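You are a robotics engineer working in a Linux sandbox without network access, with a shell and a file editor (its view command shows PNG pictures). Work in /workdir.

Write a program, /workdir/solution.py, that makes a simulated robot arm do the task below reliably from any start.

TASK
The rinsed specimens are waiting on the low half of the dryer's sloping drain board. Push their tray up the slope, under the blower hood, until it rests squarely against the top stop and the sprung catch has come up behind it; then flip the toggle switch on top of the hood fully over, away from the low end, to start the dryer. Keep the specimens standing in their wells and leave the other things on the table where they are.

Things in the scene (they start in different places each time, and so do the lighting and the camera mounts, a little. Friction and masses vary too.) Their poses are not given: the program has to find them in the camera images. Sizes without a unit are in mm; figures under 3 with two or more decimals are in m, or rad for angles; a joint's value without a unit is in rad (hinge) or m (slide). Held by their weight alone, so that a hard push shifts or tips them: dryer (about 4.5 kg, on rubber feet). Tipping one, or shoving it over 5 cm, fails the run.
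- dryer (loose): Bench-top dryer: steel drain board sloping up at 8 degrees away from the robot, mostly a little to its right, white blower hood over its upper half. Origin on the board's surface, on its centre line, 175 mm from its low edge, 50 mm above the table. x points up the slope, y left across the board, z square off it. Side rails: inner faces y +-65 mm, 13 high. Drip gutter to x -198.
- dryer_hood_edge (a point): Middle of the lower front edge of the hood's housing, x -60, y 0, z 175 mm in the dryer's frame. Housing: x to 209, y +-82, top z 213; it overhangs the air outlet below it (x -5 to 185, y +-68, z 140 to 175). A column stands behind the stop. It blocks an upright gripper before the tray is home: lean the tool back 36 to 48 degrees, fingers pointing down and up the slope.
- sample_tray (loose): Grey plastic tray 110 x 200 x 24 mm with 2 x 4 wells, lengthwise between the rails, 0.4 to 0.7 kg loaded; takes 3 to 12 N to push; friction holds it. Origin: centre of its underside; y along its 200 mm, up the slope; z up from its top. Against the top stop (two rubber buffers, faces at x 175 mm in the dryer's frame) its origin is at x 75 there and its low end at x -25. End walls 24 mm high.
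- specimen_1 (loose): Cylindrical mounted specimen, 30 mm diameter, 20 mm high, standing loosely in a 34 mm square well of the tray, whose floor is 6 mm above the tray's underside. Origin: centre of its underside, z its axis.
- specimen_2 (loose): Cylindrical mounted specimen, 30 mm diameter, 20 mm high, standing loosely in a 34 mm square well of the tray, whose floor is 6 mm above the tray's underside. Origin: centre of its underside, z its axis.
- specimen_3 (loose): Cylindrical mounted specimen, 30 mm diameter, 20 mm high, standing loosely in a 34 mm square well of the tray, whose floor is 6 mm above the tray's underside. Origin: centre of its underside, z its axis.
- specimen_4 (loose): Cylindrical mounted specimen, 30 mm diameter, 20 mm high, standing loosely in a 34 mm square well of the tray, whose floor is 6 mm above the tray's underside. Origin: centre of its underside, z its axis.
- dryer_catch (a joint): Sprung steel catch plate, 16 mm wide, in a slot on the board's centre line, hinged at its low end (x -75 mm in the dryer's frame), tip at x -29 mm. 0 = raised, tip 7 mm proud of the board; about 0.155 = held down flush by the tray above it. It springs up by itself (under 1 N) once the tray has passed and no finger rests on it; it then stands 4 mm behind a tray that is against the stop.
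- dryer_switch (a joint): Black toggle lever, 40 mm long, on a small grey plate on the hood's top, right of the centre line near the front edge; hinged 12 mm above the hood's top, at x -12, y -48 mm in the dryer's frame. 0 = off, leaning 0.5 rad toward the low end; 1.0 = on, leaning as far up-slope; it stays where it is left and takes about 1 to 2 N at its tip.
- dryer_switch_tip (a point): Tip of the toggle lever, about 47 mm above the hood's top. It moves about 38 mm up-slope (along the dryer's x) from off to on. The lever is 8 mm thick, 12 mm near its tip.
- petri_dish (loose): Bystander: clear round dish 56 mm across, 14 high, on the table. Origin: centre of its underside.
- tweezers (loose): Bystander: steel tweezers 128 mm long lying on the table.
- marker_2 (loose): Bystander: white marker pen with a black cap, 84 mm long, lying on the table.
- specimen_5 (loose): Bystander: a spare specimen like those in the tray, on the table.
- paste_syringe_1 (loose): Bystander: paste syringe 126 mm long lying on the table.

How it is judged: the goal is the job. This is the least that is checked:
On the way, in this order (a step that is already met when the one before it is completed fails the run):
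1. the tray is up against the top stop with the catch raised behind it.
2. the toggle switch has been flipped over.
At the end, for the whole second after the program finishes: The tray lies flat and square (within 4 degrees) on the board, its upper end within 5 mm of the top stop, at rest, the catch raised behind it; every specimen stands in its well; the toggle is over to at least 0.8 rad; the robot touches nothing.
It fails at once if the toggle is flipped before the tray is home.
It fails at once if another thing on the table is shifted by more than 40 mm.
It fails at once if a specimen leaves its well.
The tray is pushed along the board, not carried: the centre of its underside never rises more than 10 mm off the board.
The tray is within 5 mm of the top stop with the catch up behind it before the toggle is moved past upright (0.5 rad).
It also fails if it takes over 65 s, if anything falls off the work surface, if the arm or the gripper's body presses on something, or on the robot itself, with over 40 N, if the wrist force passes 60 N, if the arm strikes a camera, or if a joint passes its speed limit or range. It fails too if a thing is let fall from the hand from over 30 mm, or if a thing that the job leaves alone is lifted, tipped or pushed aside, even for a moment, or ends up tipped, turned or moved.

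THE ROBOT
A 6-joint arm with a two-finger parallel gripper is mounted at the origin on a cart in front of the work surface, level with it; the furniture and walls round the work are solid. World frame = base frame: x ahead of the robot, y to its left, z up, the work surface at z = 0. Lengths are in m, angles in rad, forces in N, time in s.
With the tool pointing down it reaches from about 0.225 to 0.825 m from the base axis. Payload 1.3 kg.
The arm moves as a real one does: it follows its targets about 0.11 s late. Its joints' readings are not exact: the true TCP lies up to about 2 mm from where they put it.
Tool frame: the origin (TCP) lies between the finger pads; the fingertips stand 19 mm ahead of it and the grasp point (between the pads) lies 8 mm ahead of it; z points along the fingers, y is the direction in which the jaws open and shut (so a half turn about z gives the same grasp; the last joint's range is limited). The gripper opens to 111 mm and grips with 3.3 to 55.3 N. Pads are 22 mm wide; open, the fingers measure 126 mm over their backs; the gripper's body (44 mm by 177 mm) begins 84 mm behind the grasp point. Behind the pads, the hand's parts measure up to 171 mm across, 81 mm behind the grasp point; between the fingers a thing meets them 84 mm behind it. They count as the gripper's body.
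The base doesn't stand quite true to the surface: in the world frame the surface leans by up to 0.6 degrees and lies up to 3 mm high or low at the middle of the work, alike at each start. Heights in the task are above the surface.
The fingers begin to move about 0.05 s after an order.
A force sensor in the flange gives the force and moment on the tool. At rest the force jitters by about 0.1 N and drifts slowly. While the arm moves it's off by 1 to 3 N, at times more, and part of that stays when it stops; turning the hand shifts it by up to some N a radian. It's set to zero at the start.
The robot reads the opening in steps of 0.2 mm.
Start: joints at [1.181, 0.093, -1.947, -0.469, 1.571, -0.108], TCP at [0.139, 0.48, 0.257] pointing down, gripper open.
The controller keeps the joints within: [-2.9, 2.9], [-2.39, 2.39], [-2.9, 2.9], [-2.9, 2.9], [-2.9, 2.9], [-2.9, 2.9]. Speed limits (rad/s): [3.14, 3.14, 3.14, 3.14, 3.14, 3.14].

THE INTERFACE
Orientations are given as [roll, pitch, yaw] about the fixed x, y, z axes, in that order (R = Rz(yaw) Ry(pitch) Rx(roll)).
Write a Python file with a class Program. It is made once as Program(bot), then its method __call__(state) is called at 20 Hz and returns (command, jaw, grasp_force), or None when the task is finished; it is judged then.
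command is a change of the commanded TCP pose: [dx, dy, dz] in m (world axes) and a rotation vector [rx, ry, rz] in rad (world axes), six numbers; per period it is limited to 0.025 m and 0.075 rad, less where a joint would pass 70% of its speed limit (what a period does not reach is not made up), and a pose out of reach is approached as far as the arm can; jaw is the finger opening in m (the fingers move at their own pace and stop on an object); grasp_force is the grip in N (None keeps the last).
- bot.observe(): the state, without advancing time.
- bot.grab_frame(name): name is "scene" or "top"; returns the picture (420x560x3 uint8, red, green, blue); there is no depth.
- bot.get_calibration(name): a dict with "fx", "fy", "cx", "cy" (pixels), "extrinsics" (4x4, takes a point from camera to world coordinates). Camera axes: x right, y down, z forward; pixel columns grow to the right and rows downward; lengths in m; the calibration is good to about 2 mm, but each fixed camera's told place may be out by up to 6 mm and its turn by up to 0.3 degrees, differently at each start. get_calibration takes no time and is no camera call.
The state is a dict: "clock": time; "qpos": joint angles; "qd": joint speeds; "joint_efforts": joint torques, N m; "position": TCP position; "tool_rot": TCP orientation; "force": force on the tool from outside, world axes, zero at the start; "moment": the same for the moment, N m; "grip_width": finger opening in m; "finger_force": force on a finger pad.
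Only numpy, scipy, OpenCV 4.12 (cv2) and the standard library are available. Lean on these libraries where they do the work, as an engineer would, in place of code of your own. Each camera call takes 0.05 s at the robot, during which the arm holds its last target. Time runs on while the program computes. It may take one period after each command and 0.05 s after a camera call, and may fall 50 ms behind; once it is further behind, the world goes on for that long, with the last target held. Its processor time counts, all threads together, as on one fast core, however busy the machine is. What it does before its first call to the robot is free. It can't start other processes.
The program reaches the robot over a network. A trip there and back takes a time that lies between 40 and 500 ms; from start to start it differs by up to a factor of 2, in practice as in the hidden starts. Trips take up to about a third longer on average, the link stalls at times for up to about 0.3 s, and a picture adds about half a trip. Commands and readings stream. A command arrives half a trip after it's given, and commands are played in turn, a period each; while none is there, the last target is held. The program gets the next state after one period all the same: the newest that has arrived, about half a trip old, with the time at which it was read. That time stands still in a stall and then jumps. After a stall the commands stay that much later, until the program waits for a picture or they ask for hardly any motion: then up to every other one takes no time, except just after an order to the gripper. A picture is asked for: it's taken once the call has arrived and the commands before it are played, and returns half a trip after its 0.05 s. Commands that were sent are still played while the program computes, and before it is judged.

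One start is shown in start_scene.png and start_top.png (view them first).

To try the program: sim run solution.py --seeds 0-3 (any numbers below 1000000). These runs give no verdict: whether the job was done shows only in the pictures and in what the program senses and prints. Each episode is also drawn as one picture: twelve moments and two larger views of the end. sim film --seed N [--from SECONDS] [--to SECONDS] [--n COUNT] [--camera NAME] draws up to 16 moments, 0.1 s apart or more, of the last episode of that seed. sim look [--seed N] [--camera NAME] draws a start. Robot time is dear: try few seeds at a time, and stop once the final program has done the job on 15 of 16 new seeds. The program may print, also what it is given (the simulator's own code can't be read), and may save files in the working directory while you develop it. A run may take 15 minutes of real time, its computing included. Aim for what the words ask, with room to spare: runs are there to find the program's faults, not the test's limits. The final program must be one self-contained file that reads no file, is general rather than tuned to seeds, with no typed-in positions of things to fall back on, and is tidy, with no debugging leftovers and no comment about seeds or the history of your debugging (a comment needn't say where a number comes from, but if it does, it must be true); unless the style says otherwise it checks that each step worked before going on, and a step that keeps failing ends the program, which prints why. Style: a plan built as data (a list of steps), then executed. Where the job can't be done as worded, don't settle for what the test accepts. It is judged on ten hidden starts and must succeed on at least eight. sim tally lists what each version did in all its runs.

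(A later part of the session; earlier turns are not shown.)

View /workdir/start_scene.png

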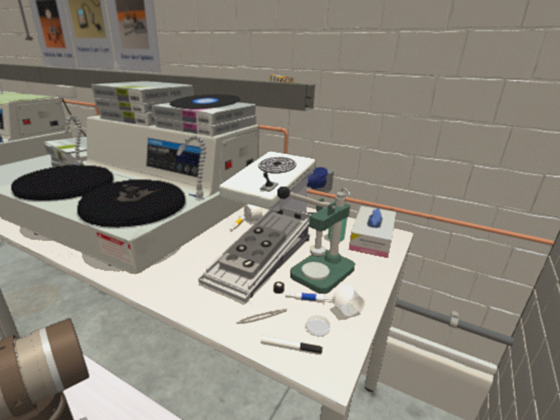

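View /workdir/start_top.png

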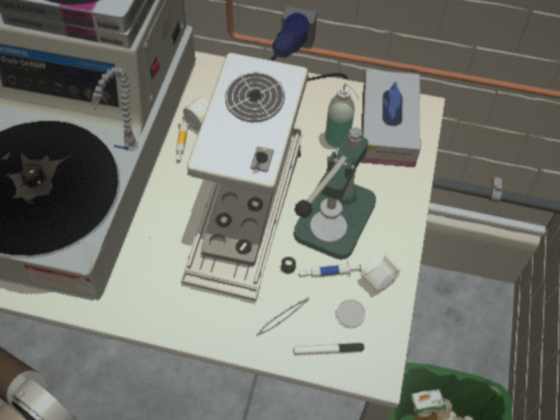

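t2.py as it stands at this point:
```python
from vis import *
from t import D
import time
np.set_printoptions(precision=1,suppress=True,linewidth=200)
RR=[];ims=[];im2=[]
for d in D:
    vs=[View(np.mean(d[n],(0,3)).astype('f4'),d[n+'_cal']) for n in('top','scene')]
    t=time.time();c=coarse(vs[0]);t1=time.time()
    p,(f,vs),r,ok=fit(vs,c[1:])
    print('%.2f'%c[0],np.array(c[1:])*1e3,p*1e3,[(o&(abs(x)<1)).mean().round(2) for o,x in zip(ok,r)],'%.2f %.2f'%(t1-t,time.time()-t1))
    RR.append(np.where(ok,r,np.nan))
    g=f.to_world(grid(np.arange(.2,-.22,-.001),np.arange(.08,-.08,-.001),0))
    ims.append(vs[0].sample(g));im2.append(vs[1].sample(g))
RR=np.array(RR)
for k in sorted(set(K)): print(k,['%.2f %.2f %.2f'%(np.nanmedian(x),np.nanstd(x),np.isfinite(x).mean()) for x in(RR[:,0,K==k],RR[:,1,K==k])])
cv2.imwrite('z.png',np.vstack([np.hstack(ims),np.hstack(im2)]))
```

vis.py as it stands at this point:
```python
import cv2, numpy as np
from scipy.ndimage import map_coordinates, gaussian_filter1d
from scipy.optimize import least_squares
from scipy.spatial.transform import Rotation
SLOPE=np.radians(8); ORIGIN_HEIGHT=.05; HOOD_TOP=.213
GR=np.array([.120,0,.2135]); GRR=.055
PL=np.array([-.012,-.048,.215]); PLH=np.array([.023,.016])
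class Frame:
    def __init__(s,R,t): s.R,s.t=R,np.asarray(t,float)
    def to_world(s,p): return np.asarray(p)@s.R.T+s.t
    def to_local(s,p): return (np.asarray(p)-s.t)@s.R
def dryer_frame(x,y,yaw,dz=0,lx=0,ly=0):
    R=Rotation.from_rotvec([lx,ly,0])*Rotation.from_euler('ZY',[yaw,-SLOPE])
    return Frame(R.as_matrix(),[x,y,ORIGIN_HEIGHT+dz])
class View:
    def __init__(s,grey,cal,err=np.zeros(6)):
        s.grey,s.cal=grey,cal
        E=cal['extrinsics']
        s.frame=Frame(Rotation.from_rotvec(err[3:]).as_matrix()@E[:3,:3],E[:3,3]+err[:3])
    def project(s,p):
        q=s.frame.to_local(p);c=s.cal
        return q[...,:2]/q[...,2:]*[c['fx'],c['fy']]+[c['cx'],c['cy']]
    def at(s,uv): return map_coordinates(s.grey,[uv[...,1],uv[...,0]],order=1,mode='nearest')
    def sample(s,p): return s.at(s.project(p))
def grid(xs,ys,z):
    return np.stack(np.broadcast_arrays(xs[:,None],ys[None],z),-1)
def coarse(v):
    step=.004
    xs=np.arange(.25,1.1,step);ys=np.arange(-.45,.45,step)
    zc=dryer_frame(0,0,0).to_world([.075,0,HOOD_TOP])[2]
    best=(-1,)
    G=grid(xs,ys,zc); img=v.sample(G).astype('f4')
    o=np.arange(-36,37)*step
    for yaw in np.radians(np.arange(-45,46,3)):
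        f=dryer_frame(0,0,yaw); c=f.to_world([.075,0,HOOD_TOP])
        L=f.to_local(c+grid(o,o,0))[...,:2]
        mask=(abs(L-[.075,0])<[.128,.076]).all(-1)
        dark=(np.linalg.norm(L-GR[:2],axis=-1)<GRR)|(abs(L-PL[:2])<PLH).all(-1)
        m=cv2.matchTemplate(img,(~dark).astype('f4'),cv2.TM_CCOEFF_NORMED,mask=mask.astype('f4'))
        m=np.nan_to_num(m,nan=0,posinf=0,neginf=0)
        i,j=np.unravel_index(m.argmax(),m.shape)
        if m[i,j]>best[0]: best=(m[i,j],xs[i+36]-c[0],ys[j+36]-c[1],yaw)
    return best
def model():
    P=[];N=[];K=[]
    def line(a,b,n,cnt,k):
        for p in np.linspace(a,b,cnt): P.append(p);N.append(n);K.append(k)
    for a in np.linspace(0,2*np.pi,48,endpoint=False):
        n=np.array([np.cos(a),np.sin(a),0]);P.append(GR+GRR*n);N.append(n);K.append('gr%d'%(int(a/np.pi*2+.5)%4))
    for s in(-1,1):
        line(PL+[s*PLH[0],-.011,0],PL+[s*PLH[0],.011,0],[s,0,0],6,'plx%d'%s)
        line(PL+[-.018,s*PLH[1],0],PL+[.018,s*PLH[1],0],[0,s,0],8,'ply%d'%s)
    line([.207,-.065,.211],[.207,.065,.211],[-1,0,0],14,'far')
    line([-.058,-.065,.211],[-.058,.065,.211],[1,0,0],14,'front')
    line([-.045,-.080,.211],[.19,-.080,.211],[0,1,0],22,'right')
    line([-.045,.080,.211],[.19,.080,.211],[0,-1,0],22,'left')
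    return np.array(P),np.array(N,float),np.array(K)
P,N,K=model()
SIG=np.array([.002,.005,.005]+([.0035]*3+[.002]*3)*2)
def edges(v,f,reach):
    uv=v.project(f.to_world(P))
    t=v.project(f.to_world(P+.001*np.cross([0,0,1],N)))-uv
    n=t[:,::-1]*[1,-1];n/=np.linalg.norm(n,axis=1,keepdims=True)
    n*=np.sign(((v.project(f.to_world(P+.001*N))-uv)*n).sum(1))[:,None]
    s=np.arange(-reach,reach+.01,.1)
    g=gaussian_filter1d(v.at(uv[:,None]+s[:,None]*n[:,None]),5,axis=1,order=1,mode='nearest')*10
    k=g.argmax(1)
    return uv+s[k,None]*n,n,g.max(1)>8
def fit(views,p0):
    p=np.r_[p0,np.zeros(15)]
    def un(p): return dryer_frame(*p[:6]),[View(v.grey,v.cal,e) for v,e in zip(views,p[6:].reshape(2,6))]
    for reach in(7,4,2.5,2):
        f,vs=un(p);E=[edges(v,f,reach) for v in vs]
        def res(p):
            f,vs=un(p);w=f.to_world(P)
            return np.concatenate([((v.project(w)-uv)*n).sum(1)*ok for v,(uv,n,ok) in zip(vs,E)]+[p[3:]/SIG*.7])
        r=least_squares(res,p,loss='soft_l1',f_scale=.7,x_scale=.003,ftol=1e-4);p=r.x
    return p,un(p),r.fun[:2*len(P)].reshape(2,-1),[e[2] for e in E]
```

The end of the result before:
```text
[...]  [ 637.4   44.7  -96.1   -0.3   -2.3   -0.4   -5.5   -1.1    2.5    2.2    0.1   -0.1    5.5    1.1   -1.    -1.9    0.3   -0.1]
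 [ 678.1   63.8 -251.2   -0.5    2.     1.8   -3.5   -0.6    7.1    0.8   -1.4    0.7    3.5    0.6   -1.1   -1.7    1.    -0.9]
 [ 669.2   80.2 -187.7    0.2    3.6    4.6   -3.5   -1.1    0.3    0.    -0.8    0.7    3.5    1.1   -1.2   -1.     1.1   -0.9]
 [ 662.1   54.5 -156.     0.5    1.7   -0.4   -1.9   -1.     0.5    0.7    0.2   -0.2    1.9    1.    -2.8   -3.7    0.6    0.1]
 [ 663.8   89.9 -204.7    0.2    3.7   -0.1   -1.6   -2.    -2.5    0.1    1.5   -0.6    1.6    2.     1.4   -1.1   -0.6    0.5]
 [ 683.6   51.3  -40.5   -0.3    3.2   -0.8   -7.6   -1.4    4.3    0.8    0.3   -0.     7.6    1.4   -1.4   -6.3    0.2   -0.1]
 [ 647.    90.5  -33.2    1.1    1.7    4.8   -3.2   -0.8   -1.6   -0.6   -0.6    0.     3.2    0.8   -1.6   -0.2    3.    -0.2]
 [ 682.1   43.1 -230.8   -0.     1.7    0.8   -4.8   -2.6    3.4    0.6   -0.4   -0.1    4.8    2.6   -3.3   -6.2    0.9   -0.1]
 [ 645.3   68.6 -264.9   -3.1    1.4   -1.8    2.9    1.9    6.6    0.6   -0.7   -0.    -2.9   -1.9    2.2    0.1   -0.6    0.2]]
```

```bash
cd /workdir; python3 - <<'E'
s=open('vis.py').read()
s=s.replace("GR=np.array([.120,0,.2135]); GRR=.055","GR=np.array([.115,0,.216]); GRR=.0557")
s=s.replace("PL=np.array([-.012,-.048,.215]); PLH=np.array([.023,.016])","PL=np.array([-.011,-.048,.2175]); PLH=np.array([.024,.017])")
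s=s.replace("[.207,-.065,.211],[.207,.065,.211]","[.208,-.065,.211],[.208,.065,.211]").replace("-.080,.211","-.081,.211")
s=s.replace("""    s=np.arange(-reach""","""    if reach>3:
        sh=np.mgrid[-8:9,-8:9].reshape(2,-1).T
        q=uv+sh[:,None]
        uv=uv+sh[np.clip(v.at(q+n)-v.at(q-n),-40,40).sum(1).argmax()]
    s=np.arange(-reach""").replace("in(7,4,2.5,2)","in(3.5,3.5,2.5,2)")
open('vis.py','w').write(s)
E
python3 t2.py 2>/dev/null
cat vis.py > exp.py; cat >> exp.py <<'E'
import pickle,time
def tool(f,lean):
    a=lean-SLOPE
    z=np.array([np.sin(a),0,-np.cos(a)]);y=np.array([0,-1.,0])
    return Rotation.from_matrix(f.R@np.c_[np.cross(y,z),y,z])
class Program:
    def __init__(s,bot): s.bot=bot;s.g=s.run();s.log=[];s.jaw=.111;s.pics=[];s.tag='';s.sum=np.zeros(3)
    def __call__(s,st):
        s.st=st;c=next(s.g,None)
        if c is None:
            pickle.dump((s.log,s.pics,s.p),open('/workdir/data/e_%d.pkl'%(time.time_ns()//1000000),'wb'));return
        s.sum=s.sum+c[:3];s.log.append((s.tag,st,s.sum));return c,s.jaw,20
    def wait(s,n):
        for i in range(n): yield np.zeros(6)
    def move(s,p,R,T):
        d=np.r_[p-s.st['position'],(R*Rotation.from_euler('xyz',s.st['tool_rot']).inv()).as_rotvec()]
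        u=np.linspace(0,1,int(T*20)+1)
        for k in np.diff(u*u*(3-2*u)): yield d*k
        yield from s.wait(20)
        print(s.tag,s.st['clock'],(s.st['position']-p)*1e3,(R*Rotation.from_euler('xyz',s.st['tool_rot']).inv()).as_rotvec(),s.st['qpos'],s.st['force'])
    def look(s):
        d={}
        for n in('top','scene'): d[n]=[s.bot.grab_frame(n)];d[n+'_cal']=s.bot.get_calibration(n)
        s.pics.append(d);return [View(np.mean(d[n],(0,3)).astype('f4'),d[n+'_cal']) for n in('top','scene')]
    def run(s):
        np.set_printoptions(precision=3,suppress=True)
        vs=s.look();s.p,(f,vs),_,_=fit(vs,coarse(vs[0])[1:]);print(s.p[:6])
        yield from s.wait(10)
        R=tool(f,np.radians(45));s.jaw=.06
        s.tag='a';yield from s.move(np.array([.36,.30,.32]),Rotation.from_euler('xyz',[np.pi,-.4,.6]),2)
        s.tag='b';yield from s.move(f.to_world([-.16,0,.10]),R,2.5)
        s.tag='c';yield from s.move(f.to_world([-.145,0,.04]),R,1.5)
        s.look();s.tag='probe';f0=s.st['force']
        for i in range(200):
            if np.linalg.norm(s.st['force']-f0)>4:break
            yield np.r_[-f.R[:,2]*.005/20,0,0,0]
        yield from s.wait(20);s.look()
        s.tag='up';yield from s.move(s.st['position']+f.R[:,2]*.004,R,.5)
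        s.tag='push';f0=s.st['force']
        for i in range(400):
            if (f0-s.st['force'])@f.R[:,0]>16:break
            yield np.r_[f.R[:,0]*(.025 if f.to_local(s.st['position'])[0]<-.075 else .005)/20,0,0,0]
        yield from s.wait(20);s.look()
        s.tag='back';yield from s.move(f.to_world([-.16,0,.06]),R,2);s.look()
        s.jaw=0
        s.tag='up';yield from s.move(f.to_world([-.16,0,.30]),R,2);s.look()
        s.tag='turn';yield from s.move(f.to_world([-.07,-.048,.265]),tool(f,np.radians(15))*Rotation.from_rotvec([0,0,np.pi/2]),3);s.look()
E
sim run exp.py --seeds 0; ls pics
```

```text
0.87 [ 674.9   45.6 -261.8] [ 669.6   45.3 -272.5    0.1    2.8    1.    -4.9   -2.4    1.6    0.6    0.3   -0.6    4.9    2.4   -2.2   -2.6    0.3    0.3] [np.float64(0.96), np.float64(0.99)] 0.22 0.05
0.87 [665.4  83.7  52.4] [664.1  82.1   4.6  -0.6   2.8  -0.2  -2.7  -6.4   6.4   0.5   0.5  -0.6   2.7   6.4  -1.5  -2.6  -0.4   0.4] [np.float64(1.0), np.float64(0.94)] 0.21 0.05
0.87 [ 658.3   51.3 -209.4] [ 649.5   53.  -246.6    0.3    2.9   -1.8   -5.9    0.3   -1.2    0.2    0.9    0.1    5.9   -0.3    0.3   -0.6    0.5   -0.3] [np.float64(0.95), np.float64(0.99)] 0.21 0.05
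0.88 [645.4  44.3 -52.4] [638.2  45.  -97.   -0.4  -2.7  -0.8  -5.2  -0.9   2.9   2.3   0.3  -0.1   5.2   0.9  -1.1  -1.8   0.2  -0.1] [np.float64(0.97), np.float64(0.99)] 0.21 0.06
0.88 [ 674.3   59.3 -209.4] [ 678.5   64.  -251.8   -0.6    2.     2.    -3.4   -0.6    6.9    1.    -1.4    0.7    3.4    0.6   -1.4   -1.5    1.    -0.9] [np.float64(0.9), np.float64(0.96)] 0.21 0.05
0.87 [ 673.9   81.  -157.1] [ 669.9   80.5 -188.6    0.2    3.4    4.4   -3.1   -1.     0.5    0.1   -0.7    0.7    3.1    1.    -1.2   -1.     1.    -1. ] [np.float64(0.88), np.float64(0.97)] 0.22 0.05
0.85 [ 665.6   54.7 -104.7] [ 662.8   55.  -156.7    0.5    1.9   -0.6   -1.9   -0.9    0.9    1.     0.3   -0.2    1.9    0.9   -3.1   -2.8    0.6    0.1] [np.float64(0.89), np.float64(0.99)] 0.23 0.05
0.86 [ 669.9   93.  -157.1] [ 664.6   90.  -206.1    0.1    2.7   -0.5   -1.6   -2.    -1.8    0.3    1.6   -0.7    1.6    2.     1.3   -1.3   -0.8    0.5] [np.float64(0.92), np.float64(0.98)] 0.23 0.05
0.85 [689.4  50.    0. ] [684.5  52.2 -41.2  -0.4   3.6  -1.2  -7.4  -1.2   4.9   1.2   0.4  -0.    7.4   1.2  -2.1  -4.2   0.2  -0.2] [np.float64(0.96), np.float64(0.98)] 0.22 0.05
0.85 [653.4  90.    0. ] [648.3  90.8 -33.6   1.    1.3   3.7  -3.1  -0.7  -1.1  -0.6  -0.7   0.    3.1   0.7  -2.1  -0.2   2.2  -0.2] [np.float64(0.97), np.float64(0.98)] 0.22 0.05
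0.88 [ 686.3   43.3 -209.4] [ 682.7   43.8 -231.4    0.     2.5    0.9   -4.7   -2.4    3.7    0.9   -0.3   -0.1    4.7    2.4   -4.    -4.4    1.    -0.1] [np.float64(0.97), np.float64(0.92)] 0.22 0.06
0.87 [ 634.3   59.3 -209.4] [ 646.2   68.9 -266.1   -3.     0.6   -2.2    2.8    1.9    7.3    0.9   -0.8   -0.1   -2.8   -1.9    2.3    0.1   -0.8    0.3] [np.float64(0.89), np.float64(0.91)] 0.21 0.05
far ['-0.01 0.38 1.00', '-0.10 0.21 1.00']
front ['0.01 0.28 1.00', '-0.00 0.31 1.00']
gr0 ['0.01 0.37 1.00', '-0.40 0.50 1.00']
gr1 ['0.02 0.50 1.00', '-0.19 0.43 1.00']
gr2 ['0.09 0.27 1.00', '-0.20 0.27 0.97']
gr3 ['0.01 0.39 1.00', '-0.00 0.39 1.00']
left ['-0.02 0.62 0.81', '0.10 0.17 1.00']
plx-1 ['0.05 0.34 1.00', '-0.21 0.32 1.00']
plx1 ['0.10 0.20 1.00', '-0.20 0.28 1.00']
ply-1 ['0.30 0.39 1.00', '-0.19 0.33 1.00']
ply1 ['0.19 0.60 1.00', '-0.29 0.49 0.99']
right ['0.00 0.36 1.00', '0.20 0.49 1.00']
seed 0: ran (32.51 s, 0.25 s of it while the program computed)
  peaks (forces smoothed over 0.04 s; joint_speed as a share of its limit): {'wrist_N': 24.24, 'joint_speed': 0.31}
  printed:
    [ 0.67   0.045 -0.272  0.     0.003  0.001]
    a 4.075 [2.974 0.788 7.66 ] [-0.007  0.022  0.006] [ 0.577 -0.135 -2.21  -0.927  1.572 -0.018] [ 3.543 -2.544  3.196]
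    b 7.5833 [ 0.09  -0.791  0.088] [-0.     0.     0.001] [ 0.202  0.758 -2.436 -2.349  1.244  0.351] [ 4.258 -7.647  5.229]
    c 10.0833 [-0.166  0.881 -0.06 ] [ 0.    -0.    -0.002] [ 0.179  0.957 -2.336 -2.454  1.261  0.331] [ 3.912 -7.57   5.694]
    up 16.9833 [ 0.682 -0.197 -3.883] [ 0.004 -0.002 -0.002] [ 0.178  1.007 -2.313 -2.479  1.259  0.328] [-0.044 -7.197 11.808]
    back 23.0083 [ 6.279 -4.992  3.299] [ 0.002  0.003 -0.001] [ 0.182  0.892 -2.384 -2.439  1.256  0.333] [ 4.024 -7.378  5.299]
    up 26.3917 [-0.166 -0.072  0.574] [-0.     0.001  0.   ] [ 0.237  0.035 -2.37  -1.551  1.221  0.378] [ 3.818 -7.665  5.565]
    turn 30.775 [ 0.155 -1.307 -0.623] [-0.001 -0.     0.002] [-0.029  0.12  -1.922 -0.724  1.512  1.809] [ -2.592 -13.506   0.42 ]
seed 0 drawn, picture: /workdir/pics/film_13_0.png
1 run
film_13_0.png
```

View /workdir/pics/film_13_0.png

```bash
cd /workdir; cat > l.py <<'E'
from vis import *
import pickle,glob
np.set_printoptions(precision=1,suppress=True,linewidth=200)
log,pics,p=pickle.load(open(sorted(glob.glob('data/e_*'))[-1],'rb'))
f=dryer_frame(*p[:6]);ref=None;last=''
for i,(t,s,c) in enumerate(log):
    if t=='probe' and ref is None: ref=s['position']-c;f0=s['force']
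    if ref is not None and t in('probe','up','push','back') and i%2==0 and s['clock']<23: print(t,'%.2f'%s['clock'],f.to_local(s['position'])*1e3,f.to_local(c+ref)*1e3,(s['force']-f0)@f.R,s['grip_width'])
    if i<30: print(s['clock'],s['position']*1e3,c*1e3,s['force'])
cv2.imwrite('z.png',np.vstack([np.hstack([cv2.resize(d['scene'][0][110:320,110:350,::-1],None,fx=2.7,fy=2.7,interpolation=cv2.INTER_CUBIC) for d in pics[i:i+3]]) for i in(1,4)]+[np.hstack([cv2.resize(d['top'][0][90:300,110:350,::-1],None,fx=2.7,fy=2.7,interpolation=cv2.INTER_CUBIC) for d in pics[4:7]])]))
E
python3 l.py
```

View /workdir/z.png

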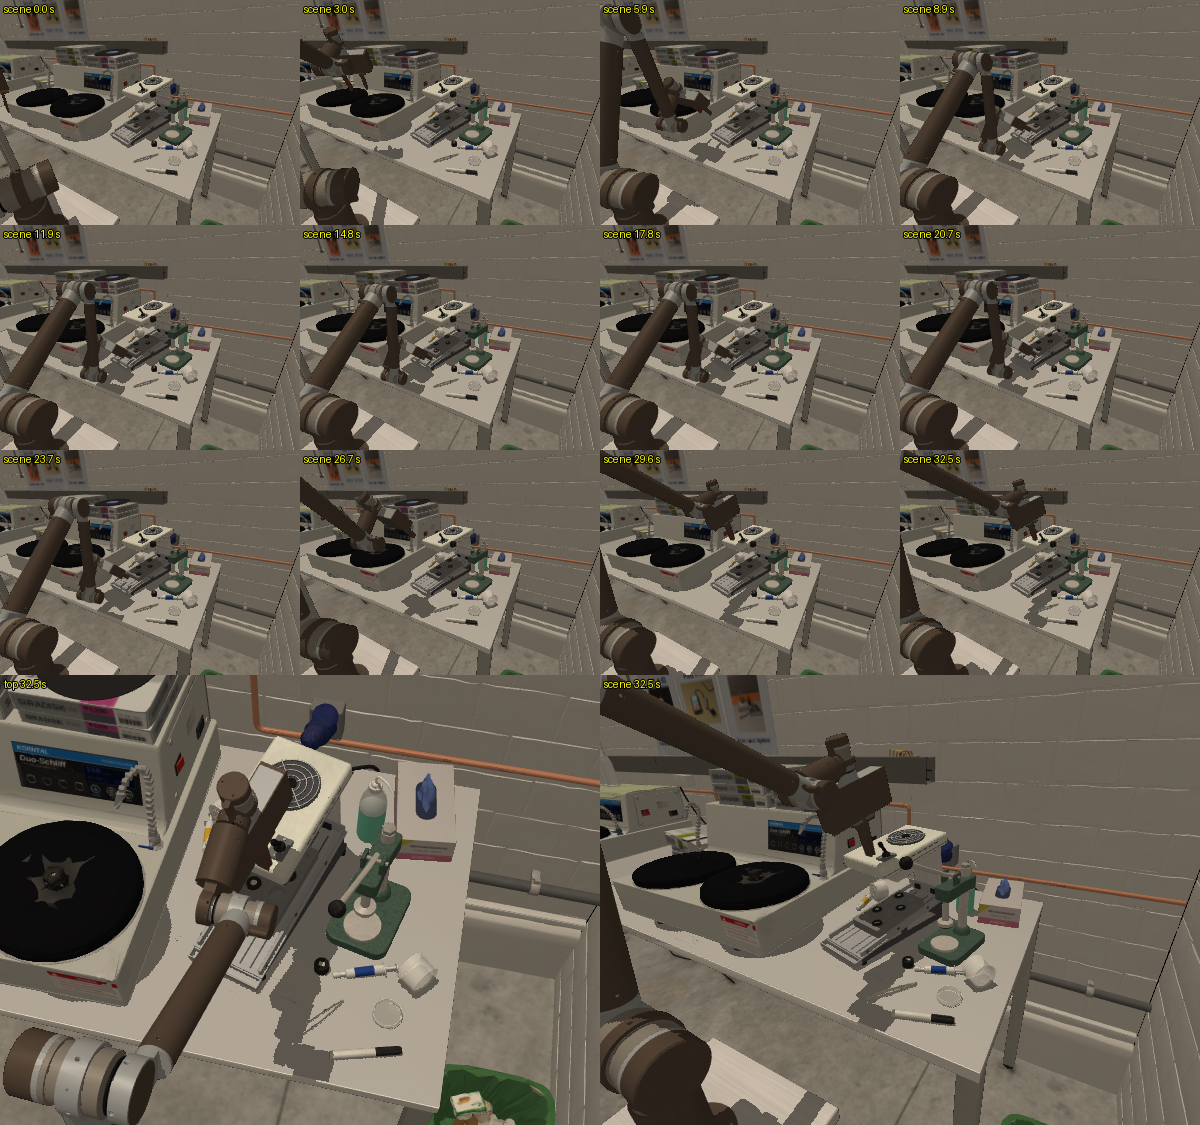

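```text
0.0 [136.1 479.2 249.7] [0. 0. 0.] [0. 0. 0.]
0.625 [136.2 479.5 250. ] [0. 0. 0.] [-0.3 -0.1 -0.1]
0.6833 [136.1 479.4 249.8] [0. 0. 0.] [-0.3 -0.2 -0.2]
0.7333 [136.2 479.5 250. ] [0. 0. 0.] [-0.2 -0.  -0.1]
0.7833 [136.2 479.4 250. ] [0. 0. 0.] [-0.4  0.3 -0.1]
0.8333 [136.2 479.4 249.8] [0. 0. 0.] [-0.2  0.  -0. ]
0.8833 [136.2 479.5 250. ] [0. 0. 0.] [-0.2  0.   0.1]
0.9333 [136.2 479.4 249.9] [0. 0. 0.] [-0.1  0.1 -0.4]
0.9833 [136.2 479.4 249.9] [0. 0. 0.] [-0.  -0.  -0.2]
1.0333 [136.2 479.5 250. ] [0. 0. 0.] [0.1 0.1 0.2]
1.0833 [136.2 479.4 249.9] [ 0.4 -0.3  0.1] [ 0.   0.1 -0.1]
1.125 [136.2 479.4 249.9] [ 1.6 -1.3  0.5] [-0.  -0.  -0.1]
1.1833 [136.2 479.5 250. ] [ 3.6 -2.9  1.1] [ 0.1 -0.1  0.1]
1.2333 [136.2 479.4 249.9] [ 6.3 -5.   2. ] [ 0.1 -0.1 -0.3]
1.2833 [136.2 479.4 249.9] [ 9.6 -7.7  3. ] [ 0.1 -0.1  0.1]
1.3333 [136.4 479.6 250.2] [ 13.6 -10.9   4.3] [-0.5  0.3 -0.7]
1.3833 [137.5 479.9 252.5] [ 18.2 -14.6   5.7] [-1.   1.2 -1.1]
1.4333 [141.4 479.6 256.5] [ 23.3 -18.7   7.3] [0.2 0.1 0.6]
1.4833 [144.9 477.4 259. ] [ 28.9 -23.2   9.1] [-0.1  0.7  0.9]
1.5333 [148.4 473.9 260.1] [ 35. -28.  11.] [-1.   0.8 -0.2]
1.5833 [152.9 470.  261.5] [ 41.5 -33.2  13. ] [0.1 0.9 0.4]
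1.6333 [158.  465.8 263.3] [ 48.4 -38.7  15.1] [0.2 0.2 1.1]
1.6833 [163.5 461.3 265.3] [ 55.6 -44.5  17.4] [-0.2  0.3  0.2]
1.7333 [169.5 456.4 267.2] [ 63.1 -50.5  19.8] [1.  0.8 0.3]
1.7833 [175.8 451.2 269.2] [ 70.8 -56.8  22.2] [-1.   0.6  0.3]
1.825 [181.3 446.8 271. ] [ 78.8 -63.1  24.7] [0.7 0.3 0.8]
1.8833 [189.5 440.2 273.6] [ 86.9 -69.7  27.2] [ 1.1 -0.1  0.4]
1.9333 [196.8 434.3 276. ] [ 95.2 -76.3  29.8] [1.8 0.2 1.2]
1.9833 [204.4 428.3 278.4] [103.5 -83.   32.4] [ 1.1 -0.5  0.9]
2.0333 [212.2 422.  280.9] [111.9 -89.7  35.1] [2.1 0.3 1.2]
probe 10.08 [-145.4    0.8   40. ] [-145.4    0.8   40. ] [0. 0. 0.] 0.059994
probe 10.56 [-145.4    0.8   40. ] [-145.4    0.8   39.5] [-0.2 -0.1  0.2] 0.059994
probe 10.66 [-145.4    0.8   40. ] [-145.4    0.8   39. ] [ 0.3 -0.2  0.2] 0.059994
probe 10.75 [-145.7    0.8   39.2] [-145.4    0.8   38.5] [-0.4 -0.3  0.2] 0.059994
probe 10.85 [-145.5    0.9   38.9] [-145.4    0.8   38. ] [-0.2 -0.1 -0. ] 0.059994
probe 10.96 [-145.5    1.    38.3] [-145.4    0.8   37.5] [ 0.   0.  -0.2] 0.059994
probe 11.06 [-145.5    1.    37.8] [-145.4    0.8   37. ] [ 0.2 -0.2 -0.2] 0.059994
probe 11.15 [-145.5    1.    37.4] [-145.4    0.8   36.5] [-0.3 -0.2 -0.4] 0.059994
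probe 11.26 [-145.5    1.    36.8] [-145.4    0.8   36. ] [-0.3 -0.4 -0.2] 0.059994
probe 11.36 [-145.3    0.6   36.4] [-145.4    0.8   35.5] [-0.4 -0.3 -0.3] 0.059994
probe 11.46 [-145.3    0.6   35.8] [-145.4    0.8   35. ] [ 0.1 -0.2 -0.4] 0.059994
probe 11.56 [-145.4    0.6   35.3] [-145.4    0.8   34.5] [-0.2 -0.2 -0.1] 0.059994
probe 11.65 [-145.4    0.7   34.9] [-145.4    0.8   34. ] [-0.1  0.1  0. ] 0.059994
probe 11.75 [-145.4    0.7   34.4] [-145.4    0.8   33.5] [ 0.2 -0.3 -0.2] 0.059994
probe 11.86 [-145.4    0.7   33.9] [-145.4    0.8   33. ] [-0.  -0.  -0.1] 0.059994
probe 11.96 [-145.4    0.8   33.3] [-145.4    0.8   32.5] [ 0.4  0.1 -0.4] 0.059994
probe 12.06 [-145.4    0.8   32.9] [-145.4    0.8   32. ] [ 0.2  0.1 -0.5] 0.059994
probe 12.16 [-145.4    0.8   32.4] [-145.4    0.8   31.5] [ 0.1  0.1 -0.4] 0.059994
probe 12.26 [-145.5    0.9   31.9] [-145.4    0.8   31. ] [ 0.   0.2 -0.3] 0.059994
probe 12.36 [-145.5    0.9   31.3] [-145.4    0.8   30.5] [ 0.   0.1 -0.4] 0.059994
probe 12.46 [-145.5    0.9   30.9] [-145.4    0.8   30. ] [-0.4  0.1 -0.2] 0.059994
probe 12.56 [-145.5    1.    30.3] [-145.4    0.8   29.5] [-0.   0.2 -0.2] 0.059994
probe 12.66 [-145.5    1.    29.9] [-145.4    0.8   29. ] [0.3 0.2 0.1] 0.059994
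probe 12.76 [-145.4    0.8   29.4] [-145.4    0.8   28.5] [0.  0.  0.1] 0.059994
probe 12.86 [-145.4    0.6   28.8] [-145.4    0.8   28. ] [ 0.1  0.1 -0.3] 0.059994
probe 12.96 [-145.3    0.6   28.4] [-145.4    0.8   27.5] [ 0.3 -0.1  0.1] 0.059994
probe 13.06 [-145.4    0.7   27.8] [-145.4    0.8   27. ] [ 0.3 -0.  -0.2] 0.059994
probe 13.15 [-145.4    0.7   27.4] [-145.4    0.8   26.5] [ 0.4 -0.1 -0.2] 0.059994
probe 13.26 [-145.4    0.7   26.8] [-145.4    0.8   26. ] [ 0.2 -0.1 -0.2] 0.059994
probe 13.36 [-145.4    0.8   26.4] [-145.4    0.8   25.5] [-0.1 -0.1 -0.1] 0.059994
probe 13.46 [-145.4    0.8   25.8] [-145.4    0.8   25. ] [-0.3 -0.   0. ] 0.059994
probe 13.55 [-145.4    0.8   25.4] [-145.4    0.8   24.5] [-0.3 -0.  -0.1] 0.059994
probe 13.66 [-145.5    0.9   24.9] [-145.4    0.8   24. ] [ 0.1 -0.4 -0.1] 0.059994
probe 13.76 [-145.4    0.9   24.5] [-145.4    0.8   23.5] [-0.1 -0.2  0.1] 0.059994
probe 13.86 [-145.4    0.9   24.3] [-145.4    0.8   23. ] [-0.8 -0.3  1.1] 0.059994
probe 13.96 [-145.4    1.    24.1] [-145.4    0.8   22.5] [-1.5 -0.5  2.6] 0.059994
probe 14.06 [-145.4    1.    24. ] [-145.4    0.8   22. ] [-1.8 -0.1  3.5] 0.059994
probe 14.16 [-145.5    1.1   24. ] [-145.4    0.8   22. ] [-1.3 -0.3  3.8] 0.059994
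probe 14.26 [-145.4    1.1   23.8] [-145.4    0.8   22. ] [-2.9 -1.3  6.1] 0.059994
probe 14.36 [-145.4    1.    23.8] [-145.4    0.8   22. ] [-3.3 -1.   6.7] 0.059994
probe 14.46 [-145.4    1.    23.8] [-145.4    0.8   22. ] [-3.3 -0.9  6.8] 0.059994
probe 14.55 [-145.4    1.    23.8] [-145.4    0.8   22. ] [-3.5 -0.9  6.9] 0.059994
probe 14.66 [-145.4    1.1   23.8] [-145.4    0.8   22. ] [-3.6 -0.9  6.8] 0.059994
probe 14.76 [-145.4    1.    23.8] [-145.4    0.8   22. ] [-3.3 -0.9  6.7] 0.059994
probe 14.86 [-145.4    1.1   23.8] [-145.4    0.8   22. ] [-3.4 -0.9  6.8] 0.059994
probe 14.96 [-145.4    1.    23.8] [-145.4    0.8   22. ] [-3.5 -0.7  6.8] 0.059994
probe 15.06 [-145.4    1.    23.8] [-145.4    0.8   22. ] [-3.5 -0.6  6.7] 0.059994
up 15.53 [-145.4    1.    23.8] [-145.4    0.8   22.4] [-3.4 -0.9  6.8] 0.059994
up 15.63 [-145.4    1.    23.8] [-145.4    0.8   23.4] [-3.3 -0.8  6.7] 0.059994
up 15.73 [-145.4    1.    23.8] [-145.4    0.8   24.6] [-3.4 -0.9  6.9] 0.059994
up 15.83 [-145.4    1.    23.7] [-145.4    0.8   25.6] [-3.7 -0.9  7.6] 0.059994
up 15.93 [-145.3    1.    23.7] [-145.4    0.8   26. ] [-4.5 -1.   8.8] 0.059994
up 16.02 [-145.2    1.1   23.7] [-145.4    0.8   26. ] [-3.9 -1.4  7.6] 0.059994
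up 16.12 [-145.2    1.    23.8] [-145.4    0.8   26. ] [-3.2 -0.9  6.2] 0.059994
up 16.23 [-145.2    1.    23.8] [-145.4    0.8   26. ] [-3.2 -0.8  6.3] 0.059994
up 16.33 [-145.2    1.    23.8] [-145.4    0.8   26. ] [-3.3 -0.9  6.5] 0.059994
up 16.40 [-145.2    1.    23.8] [-145.4    0.8   26. ] [-3.3 -1.   6.3] 0.059994
up 16.53 [-145.2    1.    23.8] [-145.4    0.8   26. ] [-3.4 -1.   6.5] 0.059994
up 16.63 [-145.2    1.    23.8] [-145.4    0.8   26. ] [-3.2 -1.   6.5] 0.059994
up 16.73 [-145.2    1.    23.8] [-145.4    0.8   26. ] [-3.2 -0.7  6.5] 0.059994
up 16.83 [-145.2    1.    23.8] [-145.4    0.8   26. ] [-3.3 -0.8  6.3] 0.059994
up 16.93 [-145.2    1.    23.8] [-145.4    0.8   26. ] [-3.2 -0.8  6.4] 0.059994
push 17.02 [-145.2    1.    23.8] [-142.9    0.8   26. ] [-3.3 -0.9  6.4] 0.059994
push 17.13 [-145.2    1.    23.8] [-140.4    0.8   26. ] [-3.2 -0.8  6.6] 0.059994
push 17.23 [-145.1    1.    23.7] [-137.9    0.8   26. ] [-4.9 -0.9  8.4] 0.059994
push 17.33 [-144.8    1.    23.6] [-135.4    0.8   26. ] [-9.8 -1.4 10.9] 0.059994
push 17.43 [-144.1    1.2   23.5] [-132.9    0.8   26. ] [-13.9  -2.9  13. ] 0.059994
push 17.53 [-142.1    1.6   23.5] [-130.4    0.8   26. ] [-13.9  -2.2  12.5] 0.059994
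push 17.63 [-139.7    1.9   23.5] [-127.9    0.8   26. ] [-13.7  -1.6  12.6] 0.059994
push 17.73 [-137.5    2.2   23.5] [-125.4    0.8   26. ] [-14.4  -1.5  13.2] 0.059994
push 17.83 [-134.9    2.5   23.5] [-122.9    0.8   26. ] [-14.3  -1.1  13.4] 0.059994
push 17.93 [-132.9    2.5   23.5] [-120.4    0.8   26. ] [-16.4  -0.8  15. ] 0.059994
push 18.03 [-130.8    3.    23.5] [-117.9    0.8   26. ] [-13.9  -1.4  13.3] 0.059994
push 18.13 [-128.6    3.2   23.4] [-115.4    0.8   26. ] [-17.2  -1.5  14.4] 0.059994
push 18.23 [-126.2    3.4   23.4] [-112.9    0.8   26. ] [-16.8  -1.8  14.2] 0.059994
push 18.33 [-123.9    3.6   23.4] [-110.4    0.8   26. ] [-17.3  -1.2  15.2] 0.059994
push 18.43 [-121.9    3.6   23.4] [-107.9    0.8   26. ] [-19.   -0.9  15.8] 0.059994
push 18.53 [-119.3    3.7   23.4] [-105.4    0.8   26. ] [-17.5  -0.8  15.3] 0.059994
push 18.62 [-117.     3.8   23.4] [-104.2    0.8   26. ] [-19.1  -0.2  15. ] 0.059994
push 18.73 [-114.6    3.9   23.4] [-104.2    0.8   26. ] [-18.4  -0.6  15. ] 0.059994
push 18.83 [-112.2    3.9   23.4] [-104.2    0.8   26. ] [-18.   0.  15.] 0.059994
push 18.93 [-112.     3.9   23.4] [-104.2    0.8   26. ] [-18.2  -0.7  15. ] 0.059994
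push 19.03 [-111.9    3.9   23.4] [-104.2    0.8   26. ] [-18.2  -0.8  15.1] 0.059994
push 19.13 [-111.9    3.9   23.4] [-104.2    0.8   26. ] [-18.1  -0.7  15.2] 0.059994
push 19.23 [-112.     4.    23.4] [-104.2    0.8   26. ] [-18.2  -0.5  15.4] 0.059994
push 19.33 [-112.     3.9   23.4] [-104.2    0.8   26. ] [-18.4  -0.7  14.9] 0.059994
push 19.43 [-111.9    3.9   23.4] [-104.2    0.8   26. ] [-18.2  -0.6  15.2] 0.059994
push 19.52 [-111.9    3.9   23.4] [-104.2    0.8   26. ] [-18.   -0.8  15.1] 0.059994
back 19.63 [-112.     3.9   23.4] [-104.2    0.8   26.1] [-18.1  -0.5  15.2] 0.059994
back 20.12 [-112.     3.9   23.4] [-104.9    0.7   26.6] [-18.4  -0.7  15.3] 0.059994
back 20.22 [-112.     3.9   23.4] [-106.2    0.6   27.6] [-18.2  -0.7  15.2] 0.059994
back 20.32 [-111.9    3.9   23.4] [-108.1    0.5   29. ] [-18.1  -0.8  15. ] 0.059994
back 20.42 [-111.7    4.    23.5] [-110.4    0.3   30.7] [-16.6  -0.8  13.2] 0.059994
back 20.52 [-111.5    3.9   23.7] [-113.1    0.1   32.8] [-10.1  -0.4   8. ] 0.059994
back 20.62 [-112.     3.9   24.3] [-116.1   -0.2   35.1] [-1.9 -0.2  2.3] 0.059994
back 20.72 [-113.9    3.    25.4] [-119.4   -0.4   37.6] [ 0.1 -0.2 -1.5] 0.059994
back 20.82 [-115.7    0.8   29.6] [-122.8   -0.7   40.2] [-0.1 -0.3 -0.6] 0.059994
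back 20.91 [-117.7   -1.1   33.3] [-126.4   -1.    42.9] [-0.  -0.2 -1.2] 0.059994
back 21.02 [-120.5   -3.1   37.4] [-130.    -1.3   45.7] [-0.1  0.1 -0.4] 0.059994
back 21.12 [-123.5   -4.3   40.8] [-133.5   -1.6   48.4] [ 0.4  0.3 -0.7] 0.059994
back 21.22 [-127.    -4.9   43.9] [-137.    -1.9   51. ] [ 1.  -0.2 -0.1] 0.059994
back 21.31 [-130.5   -4.7   46.6] [-140.3   -2.2   53.5] [-0.4 -0.3 -0.8] 0.059994
back 21.42 [-135.    -3.2   49.7] [-143.3   -2.4   55.8] [ 0.2  0.5 -0.2] 0.059994
back 21.52 [-138.7   -2.6   52.3] [-146.    -2.6   57.9] [-0.1 -0.1 -0.5] 0.059994
back 21.61 [-141.8   -2.4   54.5] [-148.3   -2.8   59.6] [ 0.   0.2 -0.7] 0.059994
back 21.72 [-145.    -2.4   56.9] [-150.1   -3.    61. ] [ 0.2 -0.  -0.4] 0.059994
back 21.82 [-147.5   -2.5   58.7] [-151.4   -3.1   62. ] [ 0.6  0.4 -0.4] 0.059994
back 21.92 [-149.5   -2.7   60.2] [-152.1   -3.1   62.5] [0.1 0.  0.3] 0.059994
back 22.02 [-151.    -2.9   61.4] [-152.2   -3.1   62.6] [ 0.1  0.1 -0.5] 0.059994
back 22.12 [-151.9   -3.    62. ] [-152.2   -3.1   62.6] [ 0.2 -0.1 -0.4] 0.059994
back 22.22 [-152.2   -3.1   62.2] [-152.2   -3.1   62.6] [ 0.2 -0.  -0.4] 0.059994
back 22.32 [-152.2   -3.1   62.3] [-152.2   -3.1   62.6] [ 0.   0.1 -0.4] 0.059994
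back 22.42 [-152.2   -3.1   62.3] [-152.2   -3.1   62.6] [ 0.1  0.  -0.4] 0.059994
back 22.52 [-152.2   -3.1   62.3] [-152.2   -3.1   62.6] [-0.   0.2 -0.4] 0.059994
back 22.62 [-152.2   -3.1   62.3] [-152.2   -3.1   62.6] [ 0.1  0.1 -0.4] 0.059994
back 22.72 [-152.2   -3.1   62.3] [-152.2   -3.1   62.6] [ 0.1  0.  -0.4] 0.059994
back 22.82 [-152.2   -3.1   62.3] [-152.2   -3.1   62.6] [ 0.2  0.3 -0.8] 0.059994
back 22.92 [-152.2   -3.1   62.3] [-152.2   -3.1   62.6] [ 0.2  0.1 -0.5] 0.059994
```

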